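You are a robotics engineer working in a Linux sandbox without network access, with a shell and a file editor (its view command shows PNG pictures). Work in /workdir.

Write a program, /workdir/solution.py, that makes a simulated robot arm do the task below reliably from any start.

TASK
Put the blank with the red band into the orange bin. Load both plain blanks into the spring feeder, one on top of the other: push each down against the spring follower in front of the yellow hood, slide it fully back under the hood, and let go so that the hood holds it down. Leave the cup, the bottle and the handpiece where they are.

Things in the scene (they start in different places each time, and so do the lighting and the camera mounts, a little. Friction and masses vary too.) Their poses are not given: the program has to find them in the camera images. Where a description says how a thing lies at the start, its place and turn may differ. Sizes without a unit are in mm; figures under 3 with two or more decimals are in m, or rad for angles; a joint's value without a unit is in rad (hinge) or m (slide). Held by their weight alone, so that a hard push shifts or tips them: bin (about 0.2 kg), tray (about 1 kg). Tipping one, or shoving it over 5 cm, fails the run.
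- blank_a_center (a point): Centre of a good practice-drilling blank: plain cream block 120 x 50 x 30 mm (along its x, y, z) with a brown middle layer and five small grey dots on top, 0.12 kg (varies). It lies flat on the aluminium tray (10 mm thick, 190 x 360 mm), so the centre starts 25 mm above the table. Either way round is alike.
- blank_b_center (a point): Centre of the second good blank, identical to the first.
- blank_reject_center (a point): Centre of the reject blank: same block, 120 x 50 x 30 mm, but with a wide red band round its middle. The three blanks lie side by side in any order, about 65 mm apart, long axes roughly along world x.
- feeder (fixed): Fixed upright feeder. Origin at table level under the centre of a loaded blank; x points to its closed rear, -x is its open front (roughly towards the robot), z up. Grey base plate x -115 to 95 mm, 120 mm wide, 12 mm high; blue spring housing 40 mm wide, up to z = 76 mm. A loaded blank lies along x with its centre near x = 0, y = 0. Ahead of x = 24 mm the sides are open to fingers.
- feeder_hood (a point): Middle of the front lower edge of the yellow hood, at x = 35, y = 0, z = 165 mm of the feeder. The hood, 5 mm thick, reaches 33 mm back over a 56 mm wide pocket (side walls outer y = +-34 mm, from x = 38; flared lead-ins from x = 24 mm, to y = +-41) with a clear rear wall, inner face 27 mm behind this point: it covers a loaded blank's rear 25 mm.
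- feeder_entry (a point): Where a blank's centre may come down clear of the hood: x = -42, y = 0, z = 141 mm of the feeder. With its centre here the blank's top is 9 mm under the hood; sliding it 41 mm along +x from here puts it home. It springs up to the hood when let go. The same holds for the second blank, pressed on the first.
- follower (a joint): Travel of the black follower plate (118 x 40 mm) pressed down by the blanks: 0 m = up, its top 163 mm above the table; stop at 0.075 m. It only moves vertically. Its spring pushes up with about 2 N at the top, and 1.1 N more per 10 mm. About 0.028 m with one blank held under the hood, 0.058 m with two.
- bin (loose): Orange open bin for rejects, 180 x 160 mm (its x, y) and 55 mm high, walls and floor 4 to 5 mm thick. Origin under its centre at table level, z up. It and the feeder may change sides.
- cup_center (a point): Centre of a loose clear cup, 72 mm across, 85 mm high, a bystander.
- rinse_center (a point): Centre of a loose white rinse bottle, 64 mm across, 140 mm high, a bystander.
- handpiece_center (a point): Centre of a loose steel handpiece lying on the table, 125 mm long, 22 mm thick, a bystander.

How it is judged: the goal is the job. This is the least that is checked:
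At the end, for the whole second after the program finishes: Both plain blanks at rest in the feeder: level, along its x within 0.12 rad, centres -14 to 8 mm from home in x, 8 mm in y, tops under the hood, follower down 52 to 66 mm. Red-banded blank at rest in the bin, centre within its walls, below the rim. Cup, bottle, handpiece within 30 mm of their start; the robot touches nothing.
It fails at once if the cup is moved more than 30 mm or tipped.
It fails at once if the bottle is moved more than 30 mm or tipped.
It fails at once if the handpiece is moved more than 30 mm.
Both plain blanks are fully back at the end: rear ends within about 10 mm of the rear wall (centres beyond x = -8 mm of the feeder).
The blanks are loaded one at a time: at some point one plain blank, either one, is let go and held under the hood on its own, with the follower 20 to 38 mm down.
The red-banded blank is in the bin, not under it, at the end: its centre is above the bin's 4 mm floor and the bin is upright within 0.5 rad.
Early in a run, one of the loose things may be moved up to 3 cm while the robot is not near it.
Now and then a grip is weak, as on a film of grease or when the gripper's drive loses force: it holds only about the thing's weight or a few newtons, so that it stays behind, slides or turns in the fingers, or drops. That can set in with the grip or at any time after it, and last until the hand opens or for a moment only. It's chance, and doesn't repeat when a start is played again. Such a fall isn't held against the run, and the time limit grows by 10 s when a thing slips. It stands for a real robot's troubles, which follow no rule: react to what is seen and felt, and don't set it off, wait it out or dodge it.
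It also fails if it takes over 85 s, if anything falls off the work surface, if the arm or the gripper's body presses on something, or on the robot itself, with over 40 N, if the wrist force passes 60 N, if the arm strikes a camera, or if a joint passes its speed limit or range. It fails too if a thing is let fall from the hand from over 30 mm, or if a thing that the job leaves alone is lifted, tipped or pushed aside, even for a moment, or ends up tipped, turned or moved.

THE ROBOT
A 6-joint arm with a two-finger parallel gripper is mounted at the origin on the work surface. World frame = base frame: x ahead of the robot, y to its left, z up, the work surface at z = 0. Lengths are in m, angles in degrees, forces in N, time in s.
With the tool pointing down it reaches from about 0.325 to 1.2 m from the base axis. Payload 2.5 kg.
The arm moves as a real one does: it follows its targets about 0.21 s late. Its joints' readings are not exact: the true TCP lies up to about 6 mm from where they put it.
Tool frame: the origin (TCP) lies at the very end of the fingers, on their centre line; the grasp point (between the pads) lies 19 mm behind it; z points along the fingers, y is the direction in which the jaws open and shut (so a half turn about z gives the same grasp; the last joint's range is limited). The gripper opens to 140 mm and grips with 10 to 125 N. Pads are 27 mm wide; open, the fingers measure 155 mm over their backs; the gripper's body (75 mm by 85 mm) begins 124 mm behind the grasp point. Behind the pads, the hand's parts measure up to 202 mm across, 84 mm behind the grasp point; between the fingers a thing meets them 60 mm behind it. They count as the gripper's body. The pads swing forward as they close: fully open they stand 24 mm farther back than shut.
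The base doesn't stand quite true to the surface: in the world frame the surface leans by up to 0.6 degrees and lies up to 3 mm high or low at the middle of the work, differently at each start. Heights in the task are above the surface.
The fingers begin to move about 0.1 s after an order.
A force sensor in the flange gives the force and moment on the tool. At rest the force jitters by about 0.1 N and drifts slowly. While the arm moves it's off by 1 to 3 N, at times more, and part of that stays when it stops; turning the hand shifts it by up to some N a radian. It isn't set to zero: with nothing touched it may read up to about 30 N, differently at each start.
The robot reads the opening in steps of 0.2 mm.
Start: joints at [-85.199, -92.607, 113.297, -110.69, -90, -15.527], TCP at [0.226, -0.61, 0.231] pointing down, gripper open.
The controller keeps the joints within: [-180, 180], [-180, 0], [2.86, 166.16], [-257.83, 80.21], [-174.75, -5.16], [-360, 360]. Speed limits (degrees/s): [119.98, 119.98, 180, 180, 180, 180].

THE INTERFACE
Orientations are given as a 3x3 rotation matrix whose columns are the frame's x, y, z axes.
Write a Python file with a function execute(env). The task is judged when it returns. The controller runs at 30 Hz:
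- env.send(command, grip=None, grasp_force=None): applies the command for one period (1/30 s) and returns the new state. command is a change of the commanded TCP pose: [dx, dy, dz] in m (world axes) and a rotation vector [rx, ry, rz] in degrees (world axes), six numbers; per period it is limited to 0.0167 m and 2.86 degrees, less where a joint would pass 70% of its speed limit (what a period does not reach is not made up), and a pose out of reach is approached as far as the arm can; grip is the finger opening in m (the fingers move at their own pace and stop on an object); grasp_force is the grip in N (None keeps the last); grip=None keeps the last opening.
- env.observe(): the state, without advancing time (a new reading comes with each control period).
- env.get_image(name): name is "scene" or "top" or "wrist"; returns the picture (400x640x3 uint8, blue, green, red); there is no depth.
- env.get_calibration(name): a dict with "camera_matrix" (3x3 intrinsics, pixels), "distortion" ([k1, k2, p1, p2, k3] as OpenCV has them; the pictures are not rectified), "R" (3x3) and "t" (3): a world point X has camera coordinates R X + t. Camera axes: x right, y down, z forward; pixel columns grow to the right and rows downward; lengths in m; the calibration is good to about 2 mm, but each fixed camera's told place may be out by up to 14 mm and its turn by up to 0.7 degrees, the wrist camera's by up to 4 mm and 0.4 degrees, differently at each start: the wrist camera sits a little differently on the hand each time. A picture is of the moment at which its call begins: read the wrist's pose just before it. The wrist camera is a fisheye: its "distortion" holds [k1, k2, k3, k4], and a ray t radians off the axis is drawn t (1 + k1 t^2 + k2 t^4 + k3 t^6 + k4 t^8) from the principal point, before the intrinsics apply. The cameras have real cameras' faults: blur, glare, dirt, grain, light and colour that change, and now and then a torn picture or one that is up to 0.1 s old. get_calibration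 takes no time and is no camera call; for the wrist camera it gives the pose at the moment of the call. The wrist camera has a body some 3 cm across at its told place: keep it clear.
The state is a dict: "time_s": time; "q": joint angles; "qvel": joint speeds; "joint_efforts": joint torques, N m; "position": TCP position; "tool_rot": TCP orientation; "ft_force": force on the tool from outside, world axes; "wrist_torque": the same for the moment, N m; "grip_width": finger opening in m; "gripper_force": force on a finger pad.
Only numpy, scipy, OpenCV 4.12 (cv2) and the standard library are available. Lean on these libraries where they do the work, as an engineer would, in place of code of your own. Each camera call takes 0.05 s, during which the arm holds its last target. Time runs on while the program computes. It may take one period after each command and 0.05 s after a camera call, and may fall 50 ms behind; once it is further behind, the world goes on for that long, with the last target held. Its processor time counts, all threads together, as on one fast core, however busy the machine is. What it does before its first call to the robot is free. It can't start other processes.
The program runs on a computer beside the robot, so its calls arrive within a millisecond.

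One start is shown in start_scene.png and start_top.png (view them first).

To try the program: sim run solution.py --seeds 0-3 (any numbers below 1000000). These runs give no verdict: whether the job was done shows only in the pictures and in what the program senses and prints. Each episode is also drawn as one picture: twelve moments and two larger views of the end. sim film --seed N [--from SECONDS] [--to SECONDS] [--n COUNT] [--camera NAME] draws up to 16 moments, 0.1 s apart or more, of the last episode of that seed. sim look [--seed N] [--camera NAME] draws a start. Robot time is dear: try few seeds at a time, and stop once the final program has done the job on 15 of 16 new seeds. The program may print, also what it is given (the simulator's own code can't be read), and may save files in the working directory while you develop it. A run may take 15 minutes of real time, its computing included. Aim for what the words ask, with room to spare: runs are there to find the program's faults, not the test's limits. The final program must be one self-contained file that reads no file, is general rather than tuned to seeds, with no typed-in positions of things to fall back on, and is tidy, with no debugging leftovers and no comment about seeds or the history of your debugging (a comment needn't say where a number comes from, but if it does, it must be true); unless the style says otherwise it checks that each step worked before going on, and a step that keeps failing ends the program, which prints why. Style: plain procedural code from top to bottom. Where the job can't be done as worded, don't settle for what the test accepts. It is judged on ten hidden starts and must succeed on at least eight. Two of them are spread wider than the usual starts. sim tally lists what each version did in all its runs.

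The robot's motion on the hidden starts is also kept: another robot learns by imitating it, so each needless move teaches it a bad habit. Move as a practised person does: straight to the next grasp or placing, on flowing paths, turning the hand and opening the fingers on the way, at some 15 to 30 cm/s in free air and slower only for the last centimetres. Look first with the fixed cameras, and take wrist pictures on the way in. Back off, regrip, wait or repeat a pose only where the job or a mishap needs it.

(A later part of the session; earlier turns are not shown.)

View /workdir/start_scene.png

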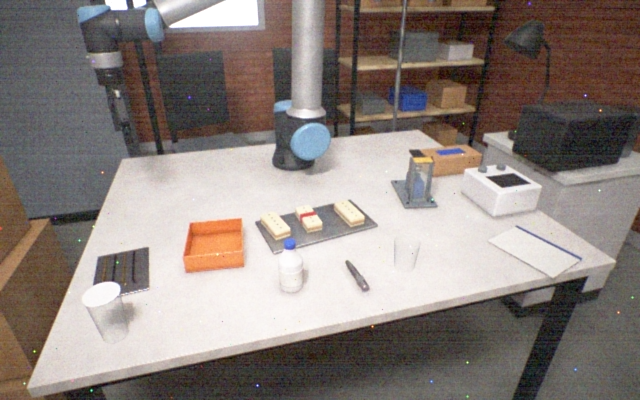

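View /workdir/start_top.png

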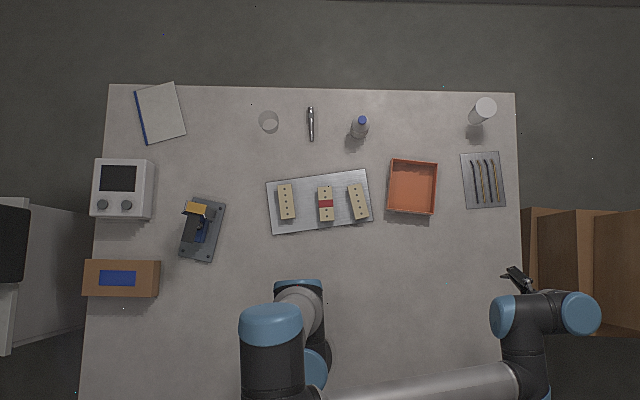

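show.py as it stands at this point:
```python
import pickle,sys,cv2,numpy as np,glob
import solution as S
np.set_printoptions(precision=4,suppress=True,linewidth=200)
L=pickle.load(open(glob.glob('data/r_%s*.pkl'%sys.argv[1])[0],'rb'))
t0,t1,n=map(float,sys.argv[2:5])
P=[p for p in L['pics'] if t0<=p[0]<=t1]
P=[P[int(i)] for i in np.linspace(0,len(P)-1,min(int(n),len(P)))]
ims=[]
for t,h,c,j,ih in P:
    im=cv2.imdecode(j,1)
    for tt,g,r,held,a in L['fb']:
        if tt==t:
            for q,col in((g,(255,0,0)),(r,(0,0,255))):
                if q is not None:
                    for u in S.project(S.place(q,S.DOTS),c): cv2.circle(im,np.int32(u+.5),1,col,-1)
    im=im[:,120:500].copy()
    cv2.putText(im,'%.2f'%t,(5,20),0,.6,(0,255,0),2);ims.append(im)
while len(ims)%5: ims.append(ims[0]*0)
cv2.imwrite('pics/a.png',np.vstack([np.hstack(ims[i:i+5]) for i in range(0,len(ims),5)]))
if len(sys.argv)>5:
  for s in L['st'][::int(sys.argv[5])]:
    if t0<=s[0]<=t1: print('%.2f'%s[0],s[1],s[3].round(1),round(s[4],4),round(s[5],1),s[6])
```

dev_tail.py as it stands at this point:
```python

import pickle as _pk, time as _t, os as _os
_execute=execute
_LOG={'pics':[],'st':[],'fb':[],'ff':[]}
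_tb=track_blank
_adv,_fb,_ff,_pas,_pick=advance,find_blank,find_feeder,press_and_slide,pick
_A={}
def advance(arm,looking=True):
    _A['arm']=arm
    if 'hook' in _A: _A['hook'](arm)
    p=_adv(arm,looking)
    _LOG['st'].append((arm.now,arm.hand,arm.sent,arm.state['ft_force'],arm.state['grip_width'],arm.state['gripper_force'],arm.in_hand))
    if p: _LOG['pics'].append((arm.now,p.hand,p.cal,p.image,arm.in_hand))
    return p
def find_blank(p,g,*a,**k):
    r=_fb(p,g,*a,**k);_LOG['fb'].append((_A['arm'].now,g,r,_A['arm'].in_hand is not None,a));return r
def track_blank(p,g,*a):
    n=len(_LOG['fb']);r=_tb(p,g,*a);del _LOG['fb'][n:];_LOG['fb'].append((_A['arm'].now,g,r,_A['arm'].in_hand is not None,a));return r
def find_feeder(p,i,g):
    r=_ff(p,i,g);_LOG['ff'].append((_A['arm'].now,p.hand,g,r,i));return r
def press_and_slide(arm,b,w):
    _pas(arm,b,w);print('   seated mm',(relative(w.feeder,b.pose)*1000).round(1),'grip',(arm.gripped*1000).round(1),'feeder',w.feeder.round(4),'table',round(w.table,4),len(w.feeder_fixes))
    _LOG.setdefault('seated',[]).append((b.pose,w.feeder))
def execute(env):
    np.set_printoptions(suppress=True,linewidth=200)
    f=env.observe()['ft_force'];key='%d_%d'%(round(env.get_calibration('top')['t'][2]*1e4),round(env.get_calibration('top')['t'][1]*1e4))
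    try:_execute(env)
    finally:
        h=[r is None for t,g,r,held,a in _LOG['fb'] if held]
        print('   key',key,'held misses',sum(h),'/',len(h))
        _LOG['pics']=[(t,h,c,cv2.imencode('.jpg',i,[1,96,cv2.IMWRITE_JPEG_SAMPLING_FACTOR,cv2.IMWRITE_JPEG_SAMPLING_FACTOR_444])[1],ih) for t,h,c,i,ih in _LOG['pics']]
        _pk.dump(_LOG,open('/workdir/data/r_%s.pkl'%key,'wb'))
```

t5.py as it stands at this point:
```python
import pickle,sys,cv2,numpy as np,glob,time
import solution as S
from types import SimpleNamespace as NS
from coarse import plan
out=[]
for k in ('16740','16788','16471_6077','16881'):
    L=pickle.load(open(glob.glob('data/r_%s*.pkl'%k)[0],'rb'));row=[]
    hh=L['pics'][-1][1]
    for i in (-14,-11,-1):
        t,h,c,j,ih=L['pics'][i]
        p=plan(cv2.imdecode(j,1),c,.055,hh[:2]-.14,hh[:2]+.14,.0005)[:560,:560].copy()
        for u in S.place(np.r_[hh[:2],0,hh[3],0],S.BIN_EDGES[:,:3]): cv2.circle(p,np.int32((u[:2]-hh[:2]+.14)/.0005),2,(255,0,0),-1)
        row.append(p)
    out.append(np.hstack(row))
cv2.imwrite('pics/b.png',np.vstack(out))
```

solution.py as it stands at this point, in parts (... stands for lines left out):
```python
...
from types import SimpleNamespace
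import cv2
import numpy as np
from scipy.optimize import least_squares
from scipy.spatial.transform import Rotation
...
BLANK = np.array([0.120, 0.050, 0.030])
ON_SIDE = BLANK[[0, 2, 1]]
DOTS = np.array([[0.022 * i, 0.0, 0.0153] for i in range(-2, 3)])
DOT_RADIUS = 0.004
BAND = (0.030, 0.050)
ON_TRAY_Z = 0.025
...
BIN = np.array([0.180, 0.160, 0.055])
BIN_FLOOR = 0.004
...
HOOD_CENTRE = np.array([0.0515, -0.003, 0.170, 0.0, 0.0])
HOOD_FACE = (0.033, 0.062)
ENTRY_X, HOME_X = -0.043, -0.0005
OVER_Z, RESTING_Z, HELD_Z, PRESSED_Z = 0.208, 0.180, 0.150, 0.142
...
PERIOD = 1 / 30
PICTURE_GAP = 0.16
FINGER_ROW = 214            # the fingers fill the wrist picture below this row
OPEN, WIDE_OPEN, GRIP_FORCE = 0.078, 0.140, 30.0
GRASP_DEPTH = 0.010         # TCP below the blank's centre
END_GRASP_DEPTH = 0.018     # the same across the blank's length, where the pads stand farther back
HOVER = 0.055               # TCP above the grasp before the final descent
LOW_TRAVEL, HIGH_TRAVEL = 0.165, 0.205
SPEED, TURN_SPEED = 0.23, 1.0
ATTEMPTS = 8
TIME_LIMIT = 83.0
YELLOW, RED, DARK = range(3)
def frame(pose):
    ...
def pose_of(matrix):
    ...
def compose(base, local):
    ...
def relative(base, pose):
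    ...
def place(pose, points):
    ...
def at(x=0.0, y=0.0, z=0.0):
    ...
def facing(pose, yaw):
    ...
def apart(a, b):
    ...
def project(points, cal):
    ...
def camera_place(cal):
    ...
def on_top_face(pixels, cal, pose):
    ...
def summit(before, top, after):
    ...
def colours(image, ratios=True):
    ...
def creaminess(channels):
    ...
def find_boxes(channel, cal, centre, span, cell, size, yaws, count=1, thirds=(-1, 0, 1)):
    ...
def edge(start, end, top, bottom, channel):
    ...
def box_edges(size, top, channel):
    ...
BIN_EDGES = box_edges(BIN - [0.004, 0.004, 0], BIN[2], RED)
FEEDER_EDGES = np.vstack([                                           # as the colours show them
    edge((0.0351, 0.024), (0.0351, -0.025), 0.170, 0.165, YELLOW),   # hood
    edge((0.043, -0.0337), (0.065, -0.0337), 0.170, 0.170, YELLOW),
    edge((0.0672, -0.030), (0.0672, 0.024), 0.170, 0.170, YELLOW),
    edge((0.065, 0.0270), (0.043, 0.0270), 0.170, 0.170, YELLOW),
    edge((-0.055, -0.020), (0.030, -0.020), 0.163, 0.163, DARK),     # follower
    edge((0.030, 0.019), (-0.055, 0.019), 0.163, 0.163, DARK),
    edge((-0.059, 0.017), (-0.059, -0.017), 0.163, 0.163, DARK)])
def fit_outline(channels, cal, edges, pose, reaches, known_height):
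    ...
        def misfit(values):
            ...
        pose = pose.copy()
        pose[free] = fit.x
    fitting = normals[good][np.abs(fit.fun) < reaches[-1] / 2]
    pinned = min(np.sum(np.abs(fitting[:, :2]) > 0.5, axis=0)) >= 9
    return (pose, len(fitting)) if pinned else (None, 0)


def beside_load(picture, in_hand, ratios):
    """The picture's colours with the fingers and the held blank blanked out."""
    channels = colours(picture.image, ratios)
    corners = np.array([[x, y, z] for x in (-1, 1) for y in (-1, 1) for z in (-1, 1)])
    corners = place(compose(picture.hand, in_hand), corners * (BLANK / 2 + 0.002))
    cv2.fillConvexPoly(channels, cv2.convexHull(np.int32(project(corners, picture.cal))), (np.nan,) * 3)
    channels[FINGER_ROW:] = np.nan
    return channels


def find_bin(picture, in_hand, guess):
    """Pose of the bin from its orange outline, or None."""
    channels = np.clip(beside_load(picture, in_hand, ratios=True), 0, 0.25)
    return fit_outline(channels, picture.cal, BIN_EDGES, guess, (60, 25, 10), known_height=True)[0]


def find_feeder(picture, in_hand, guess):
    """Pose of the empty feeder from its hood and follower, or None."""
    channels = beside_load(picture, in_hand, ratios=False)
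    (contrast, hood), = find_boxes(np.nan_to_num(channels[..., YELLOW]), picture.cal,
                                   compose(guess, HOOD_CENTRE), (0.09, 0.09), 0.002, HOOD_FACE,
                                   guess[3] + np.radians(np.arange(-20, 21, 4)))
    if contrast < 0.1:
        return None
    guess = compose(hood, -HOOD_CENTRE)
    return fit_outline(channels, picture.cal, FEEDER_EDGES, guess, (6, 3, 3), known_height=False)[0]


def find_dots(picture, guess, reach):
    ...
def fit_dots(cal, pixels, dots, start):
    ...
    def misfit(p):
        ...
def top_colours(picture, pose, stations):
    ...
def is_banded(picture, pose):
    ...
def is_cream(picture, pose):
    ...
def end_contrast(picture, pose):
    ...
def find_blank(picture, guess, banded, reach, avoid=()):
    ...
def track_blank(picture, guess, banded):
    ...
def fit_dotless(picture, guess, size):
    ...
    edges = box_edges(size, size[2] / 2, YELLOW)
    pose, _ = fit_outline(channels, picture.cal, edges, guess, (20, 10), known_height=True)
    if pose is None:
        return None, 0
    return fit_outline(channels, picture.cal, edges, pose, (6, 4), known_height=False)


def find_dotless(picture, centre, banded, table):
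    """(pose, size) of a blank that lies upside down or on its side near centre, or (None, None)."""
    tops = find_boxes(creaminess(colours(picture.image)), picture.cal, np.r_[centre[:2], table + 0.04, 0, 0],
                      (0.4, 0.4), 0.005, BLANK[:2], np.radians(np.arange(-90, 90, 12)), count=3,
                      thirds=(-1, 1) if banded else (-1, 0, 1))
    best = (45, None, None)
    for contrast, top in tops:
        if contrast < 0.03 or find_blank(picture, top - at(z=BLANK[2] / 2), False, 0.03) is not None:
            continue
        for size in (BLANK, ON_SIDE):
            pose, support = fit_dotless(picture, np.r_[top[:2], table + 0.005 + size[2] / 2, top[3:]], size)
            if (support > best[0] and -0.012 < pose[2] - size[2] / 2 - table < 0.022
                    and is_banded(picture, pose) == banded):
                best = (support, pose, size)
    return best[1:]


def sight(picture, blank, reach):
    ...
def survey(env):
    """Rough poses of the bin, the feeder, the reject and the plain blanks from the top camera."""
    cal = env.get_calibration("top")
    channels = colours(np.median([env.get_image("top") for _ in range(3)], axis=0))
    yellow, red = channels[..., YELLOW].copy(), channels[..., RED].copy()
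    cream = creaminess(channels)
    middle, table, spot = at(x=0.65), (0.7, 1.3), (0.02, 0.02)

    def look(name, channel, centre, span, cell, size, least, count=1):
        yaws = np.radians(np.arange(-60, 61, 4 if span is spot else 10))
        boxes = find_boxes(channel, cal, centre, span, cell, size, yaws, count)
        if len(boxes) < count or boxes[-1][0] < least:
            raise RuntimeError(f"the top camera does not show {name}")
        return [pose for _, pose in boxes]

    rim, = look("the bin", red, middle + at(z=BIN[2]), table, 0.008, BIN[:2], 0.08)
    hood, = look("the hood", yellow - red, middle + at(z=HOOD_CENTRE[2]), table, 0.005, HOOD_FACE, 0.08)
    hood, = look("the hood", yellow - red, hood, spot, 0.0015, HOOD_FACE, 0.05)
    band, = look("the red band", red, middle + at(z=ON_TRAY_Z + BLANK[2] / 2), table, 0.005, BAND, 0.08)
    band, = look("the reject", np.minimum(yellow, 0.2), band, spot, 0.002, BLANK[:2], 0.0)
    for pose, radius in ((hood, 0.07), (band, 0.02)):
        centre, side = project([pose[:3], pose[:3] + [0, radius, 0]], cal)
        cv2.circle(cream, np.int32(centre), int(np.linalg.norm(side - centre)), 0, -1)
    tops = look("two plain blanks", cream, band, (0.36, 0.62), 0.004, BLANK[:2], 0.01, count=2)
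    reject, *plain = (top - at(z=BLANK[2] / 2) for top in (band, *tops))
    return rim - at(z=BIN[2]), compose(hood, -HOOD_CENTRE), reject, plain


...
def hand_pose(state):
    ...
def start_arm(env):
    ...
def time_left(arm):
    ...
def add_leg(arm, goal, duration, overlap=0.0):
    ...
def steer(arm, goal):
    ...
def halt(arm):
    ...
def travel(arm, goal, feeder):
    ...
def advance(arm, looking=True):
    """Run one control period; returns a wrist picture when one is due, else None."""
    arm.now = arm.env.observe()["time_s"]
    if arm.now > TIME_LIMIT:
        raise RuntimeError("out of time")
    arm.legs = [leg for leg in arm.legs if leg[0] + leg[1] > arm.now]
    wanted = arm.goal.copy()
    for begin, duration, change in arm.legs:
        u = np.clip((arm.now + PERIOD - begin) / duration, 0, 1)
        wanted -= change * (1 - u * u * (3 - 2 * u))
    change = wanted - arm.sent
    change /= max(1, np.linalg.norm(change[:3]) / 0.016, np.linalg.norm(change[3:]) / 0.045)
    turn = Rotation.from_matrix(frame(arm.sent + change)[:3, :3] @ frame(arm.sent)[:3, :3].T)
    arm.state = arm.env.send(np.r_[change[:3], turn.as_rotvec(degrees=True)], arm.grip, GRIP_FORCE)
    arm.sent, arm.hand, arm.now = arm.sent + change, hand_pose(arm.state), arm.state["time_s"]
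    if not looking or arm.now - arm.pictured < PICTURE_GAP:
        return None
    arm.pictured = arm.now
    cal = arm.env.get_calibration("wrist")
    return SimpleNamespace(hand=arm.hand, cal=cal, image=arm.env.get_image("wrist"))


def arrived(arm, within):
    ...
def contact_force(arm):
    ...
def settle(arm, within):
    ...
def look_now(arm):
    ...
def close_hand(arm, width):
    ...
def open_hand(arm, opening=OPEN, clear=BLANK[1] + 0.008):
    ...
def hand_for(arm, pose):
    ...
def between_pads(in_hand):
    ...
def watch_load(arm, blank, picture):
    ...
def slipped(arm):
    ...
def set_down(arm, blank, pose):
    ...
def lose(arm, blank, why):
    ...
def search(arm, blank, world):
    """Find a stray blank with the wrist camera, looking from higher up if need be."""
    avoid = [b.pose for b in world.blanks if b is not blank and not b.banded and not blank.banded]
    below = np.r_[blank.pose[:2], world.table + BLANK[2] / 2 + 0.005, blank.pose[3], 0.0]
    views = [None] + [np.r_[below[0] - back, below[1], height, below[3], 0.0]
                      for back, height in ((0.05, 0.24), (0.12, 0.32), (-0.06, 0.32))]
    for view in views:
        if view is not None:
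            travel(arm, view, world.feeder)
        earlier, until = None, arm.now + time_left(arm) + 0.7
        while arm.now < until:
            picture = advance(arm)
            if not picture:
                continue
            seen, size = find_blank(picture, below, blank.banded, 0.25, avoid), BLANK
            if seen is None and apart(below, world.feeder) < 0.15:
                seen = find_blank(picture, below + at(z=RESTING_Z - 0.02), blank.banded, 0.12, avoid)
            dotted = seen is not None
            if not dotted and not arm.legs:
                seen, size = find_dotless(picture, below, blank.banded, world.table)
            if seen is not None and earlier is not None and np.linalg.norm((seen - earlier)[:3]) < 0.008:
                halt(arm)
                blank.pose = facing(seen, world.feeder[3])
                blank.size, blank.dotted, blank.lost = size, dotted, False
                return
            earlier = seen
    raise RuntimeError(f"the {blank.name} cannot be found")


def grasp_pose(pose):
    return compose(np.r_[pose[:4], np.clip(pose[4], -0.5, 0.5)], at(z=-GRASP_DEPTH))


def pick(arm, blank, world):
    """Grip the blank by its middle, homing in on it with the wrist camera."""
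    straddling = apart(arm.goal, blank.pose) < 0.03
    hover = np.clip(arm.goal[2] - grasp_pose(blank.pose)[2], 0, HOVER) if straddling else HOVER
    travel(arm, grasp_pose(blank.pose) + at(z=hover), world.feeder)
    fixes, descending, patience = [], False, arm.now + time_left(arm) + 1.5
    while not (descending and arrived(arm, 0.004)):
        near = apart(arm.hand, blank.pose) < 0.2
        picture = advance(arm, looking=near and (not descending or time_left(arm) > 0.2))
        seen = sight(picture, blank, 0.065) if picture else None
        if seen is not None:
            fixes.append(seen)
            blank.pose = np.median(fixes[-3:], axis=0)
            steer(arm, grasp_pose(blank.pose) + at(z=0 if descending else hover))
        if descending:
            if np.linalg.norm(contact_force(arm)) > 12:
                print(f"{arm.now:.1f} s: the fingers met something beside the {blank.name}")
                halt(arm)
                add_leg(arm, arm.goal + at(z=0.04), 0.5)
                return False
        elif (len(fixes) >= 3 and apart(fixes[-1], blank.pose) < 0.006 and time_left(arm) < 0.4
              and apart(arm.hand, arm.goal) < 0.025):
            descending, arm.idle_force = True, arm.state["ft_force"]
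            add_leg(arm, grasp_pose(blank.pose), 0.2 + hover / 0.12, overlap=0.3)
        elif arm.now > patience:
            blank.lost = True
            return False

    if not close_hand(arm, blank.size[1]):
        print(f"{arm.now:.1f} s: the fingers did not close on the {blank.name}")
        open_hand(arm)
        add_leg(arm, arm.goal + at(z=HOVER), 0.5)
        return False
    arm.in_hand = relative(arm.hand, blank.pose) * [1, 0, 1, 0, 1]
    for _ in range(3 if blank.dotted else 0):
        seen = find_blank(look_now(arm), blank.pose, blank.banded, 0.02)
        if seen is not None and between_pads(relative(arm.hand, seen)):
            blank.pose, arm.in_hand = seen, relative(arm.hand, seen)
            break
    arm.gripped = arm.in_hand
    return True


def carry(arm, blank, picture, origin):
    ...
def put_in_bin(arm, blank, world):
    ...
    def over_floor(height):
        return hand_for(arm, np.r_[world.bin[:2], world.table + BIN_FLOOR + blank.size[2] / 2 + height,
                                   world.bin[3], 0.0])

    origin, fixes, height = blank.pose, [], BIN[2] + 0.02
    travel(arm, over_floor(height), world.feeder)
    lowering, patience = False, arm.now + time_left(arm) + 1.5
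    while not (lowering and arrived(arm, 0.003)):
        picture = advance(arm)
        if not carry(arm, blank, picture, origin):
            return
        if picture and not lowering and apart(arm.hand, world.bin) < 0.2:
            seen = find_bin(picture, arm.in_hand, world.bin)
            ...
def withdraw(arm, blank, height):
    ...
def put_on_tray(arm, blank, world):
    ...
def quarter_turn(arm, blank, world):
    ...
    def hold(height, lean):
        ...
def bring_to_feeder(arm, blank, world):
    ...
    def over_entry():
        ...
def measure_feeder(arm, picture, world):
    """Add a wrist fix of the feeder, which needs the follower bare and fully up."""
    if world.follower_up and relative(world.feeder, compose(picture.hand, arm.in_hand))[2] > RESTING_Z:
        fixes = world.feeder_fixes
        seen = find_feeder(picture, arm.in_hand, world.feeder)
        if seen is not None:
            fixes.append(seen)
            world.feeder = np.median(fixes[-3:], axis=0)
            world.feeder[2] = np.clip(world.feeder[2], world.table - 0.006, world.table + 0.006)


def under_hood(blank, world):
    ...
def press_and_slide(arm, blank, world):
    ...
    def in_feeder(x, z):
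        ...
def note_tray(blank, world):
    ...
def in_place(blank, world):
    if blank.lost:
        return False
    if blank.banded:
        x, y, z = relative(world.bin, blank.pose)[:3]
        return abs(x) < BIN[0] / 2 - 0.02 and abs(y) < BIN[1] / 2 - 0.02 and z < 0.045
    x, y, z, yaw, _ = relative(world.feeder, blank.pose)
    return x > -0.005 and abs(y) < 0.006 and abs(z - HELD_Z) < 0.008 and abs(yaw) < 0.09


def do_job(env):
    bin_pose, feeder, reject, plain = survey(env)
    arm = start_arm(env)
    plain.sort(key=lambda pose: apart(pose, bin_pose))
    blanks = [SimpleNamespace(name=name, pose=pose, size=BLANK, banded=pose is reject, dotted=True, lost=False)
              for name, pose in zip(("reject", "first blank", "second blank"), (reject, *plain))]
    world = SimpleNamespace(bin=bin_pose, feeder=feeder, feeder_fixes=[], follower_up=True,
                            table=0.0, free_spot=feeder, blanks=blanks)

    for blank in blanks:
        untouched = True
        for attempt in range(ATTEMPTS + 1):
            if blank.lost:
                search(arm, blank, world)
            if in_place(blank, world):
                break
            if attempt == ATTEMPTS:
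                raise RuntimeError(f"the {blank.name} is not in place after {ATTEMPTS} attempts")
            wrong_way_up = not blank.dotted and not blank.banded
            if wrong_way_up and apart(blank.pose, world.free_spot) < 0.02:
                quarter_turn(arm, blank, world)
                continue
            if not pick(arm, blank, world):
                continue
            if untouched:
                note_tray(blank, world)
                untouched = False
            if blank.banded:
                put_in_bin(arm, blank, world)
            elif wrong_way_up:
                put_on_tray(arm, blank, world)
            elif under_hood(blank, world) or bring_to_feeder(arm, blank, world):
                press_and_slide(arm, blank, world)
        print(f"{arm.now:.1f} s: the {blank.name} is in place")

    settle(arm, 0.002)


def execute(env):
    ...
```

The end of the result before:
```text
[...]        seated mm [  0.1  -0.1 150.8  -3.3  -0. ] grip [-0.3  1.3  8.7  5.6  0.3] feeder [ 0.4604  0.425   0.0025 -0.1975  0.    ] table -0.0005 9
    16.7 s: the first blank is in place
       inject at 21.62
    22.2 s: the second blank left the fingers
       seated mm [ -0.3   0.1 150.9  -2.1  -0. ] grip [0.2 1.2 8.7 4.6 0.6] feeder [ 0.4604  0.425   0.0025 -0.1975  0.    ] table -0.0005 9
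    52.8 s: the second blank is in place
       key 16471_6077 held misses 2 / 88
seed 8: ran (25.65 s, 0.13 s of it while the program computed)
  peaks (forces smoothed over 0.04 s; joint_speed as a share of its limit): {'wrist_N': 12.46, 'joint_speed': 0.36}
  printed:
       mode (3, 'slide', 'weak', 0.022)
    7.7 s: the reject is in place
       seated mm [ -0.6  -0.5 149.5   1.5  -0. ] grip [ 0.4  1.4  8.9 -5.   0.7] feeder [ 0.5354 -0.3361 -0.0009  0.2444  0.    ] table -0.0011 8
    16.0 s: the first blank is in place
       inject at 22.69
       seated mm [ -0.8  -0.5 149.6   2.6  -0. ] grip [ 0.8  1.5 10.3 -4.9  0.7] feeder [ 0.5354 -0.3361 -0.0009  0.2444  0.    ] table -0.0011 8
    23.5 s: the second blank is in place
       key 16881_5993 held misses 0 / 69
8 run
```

```bash
cd /workdir; python3 show.py 16740 14.4 26 10; cp pics/a.png pics/b.png; python3 show.py 16788_5915 6.8 11 10 4; python3 -c "
import cv2,numpy as np
cv2.imwrite('pics/a.png',np.vstack([cv2.imread('pics/b.png'),cv2.imread('pics/a.png')]))"; sim film --seed 7 --from 23 --to 47 --n 16
```

View /workdir/pics/a.png

```text
6.88 [ 0.5131  0.3626  0.1128 -0.0012 -0.0007] [  1.7 -15.3  -3.5] 0.0521 30.0 [-0.0002 -0.0007  0.0079 -0.0074  0.0006]
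7.06 [0.5106 0.3706 0.0908 0.0058 0.0001] [  0.9 -16.8  -3.5] 0.0089 0.0 None
7.24 [0.5106 0.3702 0.0912 0.0054 0.0005] [  0.6 -17.5  -3. ] 0.0521 0.0 None
7.42 [ 0.5115  0.3684  0.0984  0.0038 -0.0005] [  0.9 -17.5  -2.7] 0.0779 0.0 None
7.61 [ 0.5116  0.3679  0.1001  0.0034 -0.0004] [  1.1 -17.   -3.1] 0.0779 0.0 None
7.79 [ 0.5116  0.3678  0.1003  0.0033 -0.0002] [  0.7 -17.3  -3. ] 0.0779 0.0 None
7.97 [ 0.5116  0.3678  0.1004  0.0033 -0.0002] [  1.1 -17.2  -3.3] 0.0779 0.0 None
8.16 [0.5112 0.3676 0.1058 0.0033 0.0008] [  1.2 -17.4  -4.4] 0.0779 0.0 None
8.34 [0.5115 0.3677 0.1333 0.0033 0.001 ] [  0.9 -16.8  -4.8] 0.0779 0.0 None
8.53 [0.509  0.3676 0.1778 0.0024 0.0002] [  1.6 -17.1  -4.7] 0.0779 0.0 None
8.71 [ 0.4921  0.3657  0.219  -0.0018 -0.0008] [  3.  -17.5  -2.2] 0.0779 0.0 None
8.89 [ 0.4722  0.3632  0.2362 -0.0063 -0.0009] [  0.7 -17.5  -1.9] 0.0779 0.0 None
9.07 [ 0.4647  0.3622  0.2394 -0.008  -0.0003] [  1.4 -16.8  -2.7] 0.0779 0.0 None
9.26 [ 0.464   0.3635  0.2387 -0.0034 -0.0006] [  1.  -18.1  -1.4] 0.0781 0.0 None
9.44 [ 0.4678  0.3771  0.2251  0.0438 -0.0012] [  0.8 -17.9  -1.1] 0.0781 0.0 None
9.62 [ 0.4733  0.4033  0.1971  0.1348 -0.0008] [  1.6 -17.4  -1.4] 0.0781 0.0 None
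9.81 [ 0.4776  0.4259  0.1608  0.2129 -0.0004] [  0.8 -16.6  -1.8] 0.0781 0.0 None
9.99 [ 0.4788  0.4333  0.1252  0.2394 -0.0003] [  1.3 -17.8  -2.1] 0.0781 0.0 None
10.18 [ 0.4791  0.4348  0.089   0.247  -0.0004] [  0.6 -18.2  -0.9] 0.0781 0.0 None
picture: /workdir/pics/part_0_7.png
```

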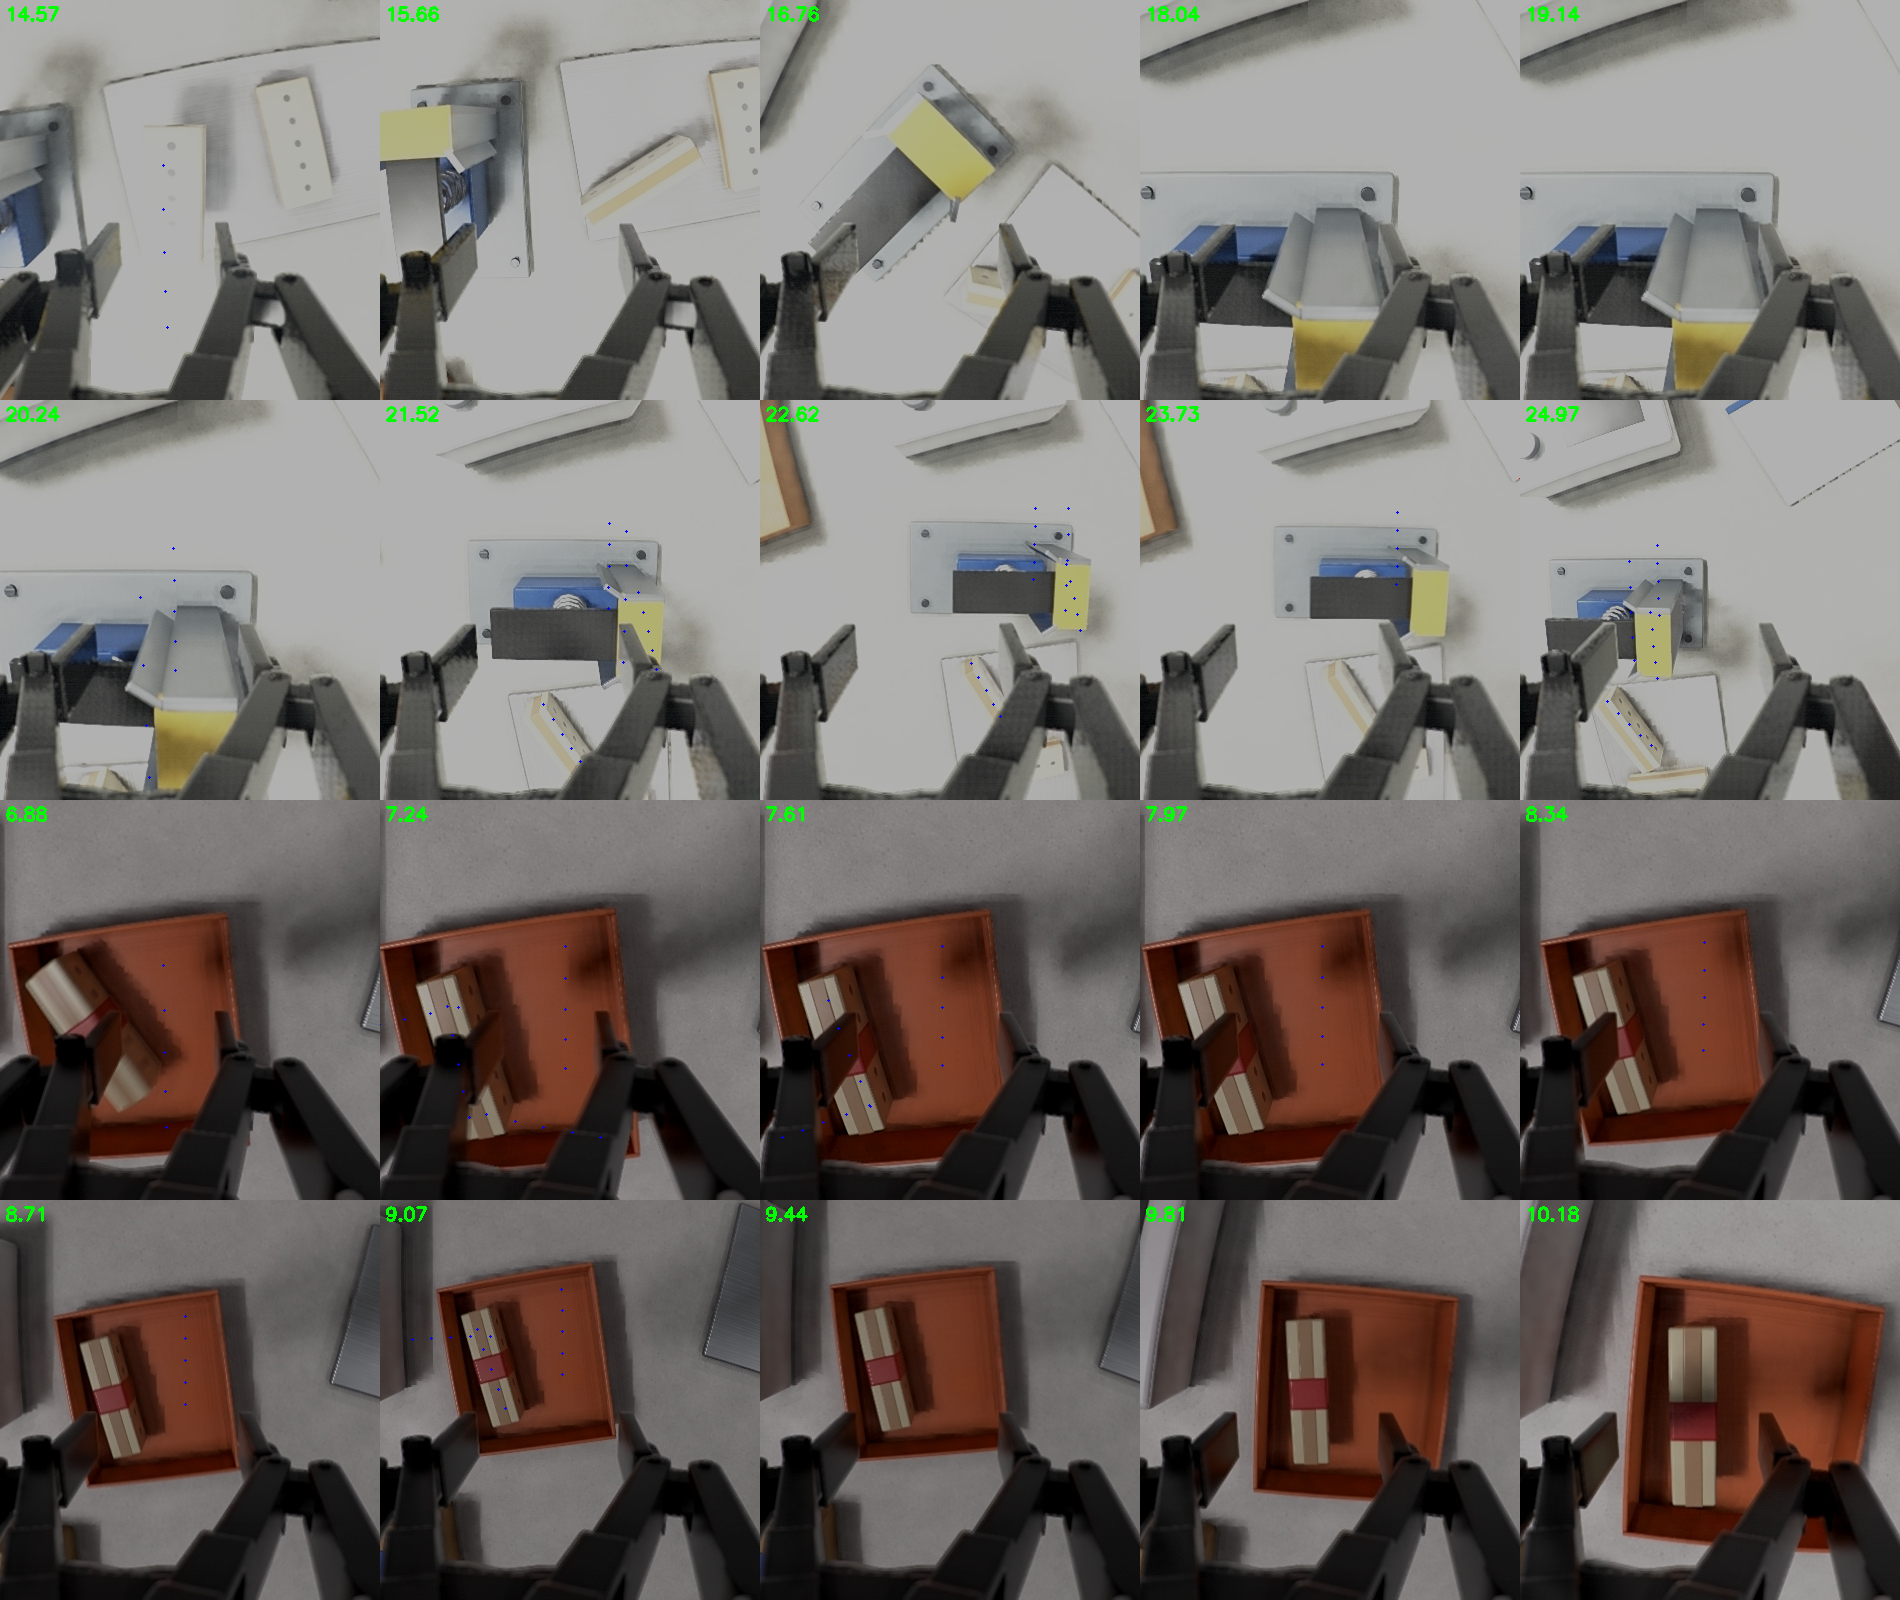

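```bash
cd /workdir; python3 - <<'E'
exec(open('ed.py').read())
between("def beside_load","def find_bin",'''def blot(channels, cal, pose, size, value):
    """Paint over the box of the given size at pose."""
    corners = np.array([[x, y, z] for x in (-1, 1) for y in (-1, 1) for z in (-1, 1)]) * size / 2
    cv2.fillConvexPoly(channels, cv2.convexHull(np.int32(project(place(pose, corners), cal))), (value,) * 3)


def beside_load(picture, ratios):
    """The picture's colours with the fingers and any held blank hidden."""
    channels = colours(picture.image, ratios)
    if picture.in_hand is not None:
        blot(channels, picture.cal, compose(picture.hand, picture.in_hand), BLANK + 0.004, np.nan)
    channels[FINGER_ROW:] = np.nan
    return channels


''')
rep("def find_bin(picture, in_hand, guess)","def find_bin(picture, guess)")
rep("def find_feeder(picture, in_hand, guess)","def find_feeder(picture, guess)")
rep("beside_load(picture, in_hand, ","beside_load(picture, ",2)
rep("find_bin(picture, arm.in_hand, ","find_bin(picture, ")
rep("find_feeder(picture, arm.in_hand, ","find_feeder(picture, ")
rep("SimpleNamespace(hand=arm.hand, cal=cal,","SimpleNamespace(hand=arm.hand, in_hand=arm.in_hand, cal=cal,")
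between("def find_dotless","    best = (45",'''def find_dotless(picture, centre, banded, world):
    """(pose, size) of a blank that lies upside down or on its side near centre, or (None, None)."""
    cream, table = creaminess(colours(picture.image)), world.table
    blot(cream, picture.cal, compose(world.feeder, at(x=0.005, z=HELD_Z)), np.array([0.15, 0.09, 0.05]), 0)
    tops = find_boxes(cream, picture.cal, at(*centre[:2], table + 0.04), (0.4, 0.4), 0.005, BLANK[:2],
                      np.radians(np.arange(-90, 90, 12)), count=3, thirds=(-1, 1) if banded else (-1, 0, 1))
''')
rep("blank.banded, world.table)","blank.banded, world)")
rep("""    for pose, radius in ((hood, 0.07), (band, 0.02)):
        centre, side = project([pose[:3], pose[:3] + [0, radius, 0]], cal)
        cv2.circle(cream, np.int32(centre), int(np.linalg.norm(side - centre)), 0, -1)
""","""    blot(cream, cal, hood, np.array([0.12, 0.14, 0.0]), 0)
    blot(cream, cal, band, BLANK, 0)
""")
rep("""            seen, size = find_blank(picture, below, blank.banded, 0.25, avoid), BLANK
""","""            seen, size = find_blank(picture, below, blank.banded, 0.1 + picture.hand[2], avoid), BLANK
""")
rep("""                halt(arm)
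                blank.pose = facing(seen""","""                halt(arm)
                moved_bin = find_bin(picture, world.bin) if blank.banded else None
                world.bin = world.bin if moved_bin is None else moved_bin
                blank.pose = facing(seen""")
rep("abs(x) < BIN[0] / 2 - 0.02 and abs(y) < BIN[1] / 2 - 0.02","abs(x) < BIN[0] / 2 - 0.005 and abs(y) < BIN[1] / 2 - 0.005")
rep("""def pick(arm, blank, world):
    \"\"\"Grip the blank by its middle, homing in on it with the wrist camera.\"\"\"""","""def pick(arm, blank, world, wary):
    \"\"\"Grip the blank by its middle, homing in with the wrist camera; slowly if it may lie awkwardly.\"\"\"""")
rep("0.2 + hover / 0.12","0.2 + hover / (0.05 if wary else 0.12)")
rep("pick(arm, blank, world):\n                continue","pick(arm, blank, world, wary=not untouched):\n                continue")
save()
E
python3 - <<'E'
s=open('/workdir/dev_tail.py').read()
s=s.replace("def find_feeder(p,i,g):\n    r=_ff(p,i,g)","def find_feeder(p,g):\n    i=p.in_hand;r=_ff(p,g)")
open('/workdir/dev_tail.py','w').write(s)
E
cat > prof.py <<'E'
import pickle,glob,sys,cv2,numpy as np
rows=[]
for k in sys.argv[1:]:
    L=pickle.load(open(glob.glob('data/r_%s*'%k)[0],'rb'))
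    t=np.array([s[0] for s in L['st']]);H=np.array([s[1] for s in L['st']]);w=np.array([s[4] for s in L['st']])
    v=np.linalg.norm(np.diff(H[:,:3],axis=0),axis=1)/np.diff(t)
    im=np.full((420,1900,3),255,np.uint8)
    for y in (0,.1,.2,.3): cv2.line(im,(0,int(400-y*1000)),(1900,int(400-y*1000)),(200,200,200))
    cv2.polylines(im,[np.int32(np.c_[t[1:]*50,400-v*1000])],False,(0,0,200));cv2.polylines(im,[np.int32(np.c_[t*50,400-H[:,2]*1000])],False,(200,0,0));cv2.polylines(im,[np.int32(np.c_[t*50,400-w*1000])],False,(0,150,0))
    cv2.polylines(im,[np.int32(np.c_[1680+H[:,1]*480,400-H[:,2]*1000])],False,(0,0,0))
    rows.append(im)
cv2.imwrite('pics/a.png',np.vstack(rows))
E
python3 prof.py 16544 16881 16717
```

View /workdir/pics/a.png

View /workdir/pics/part_0_7.png

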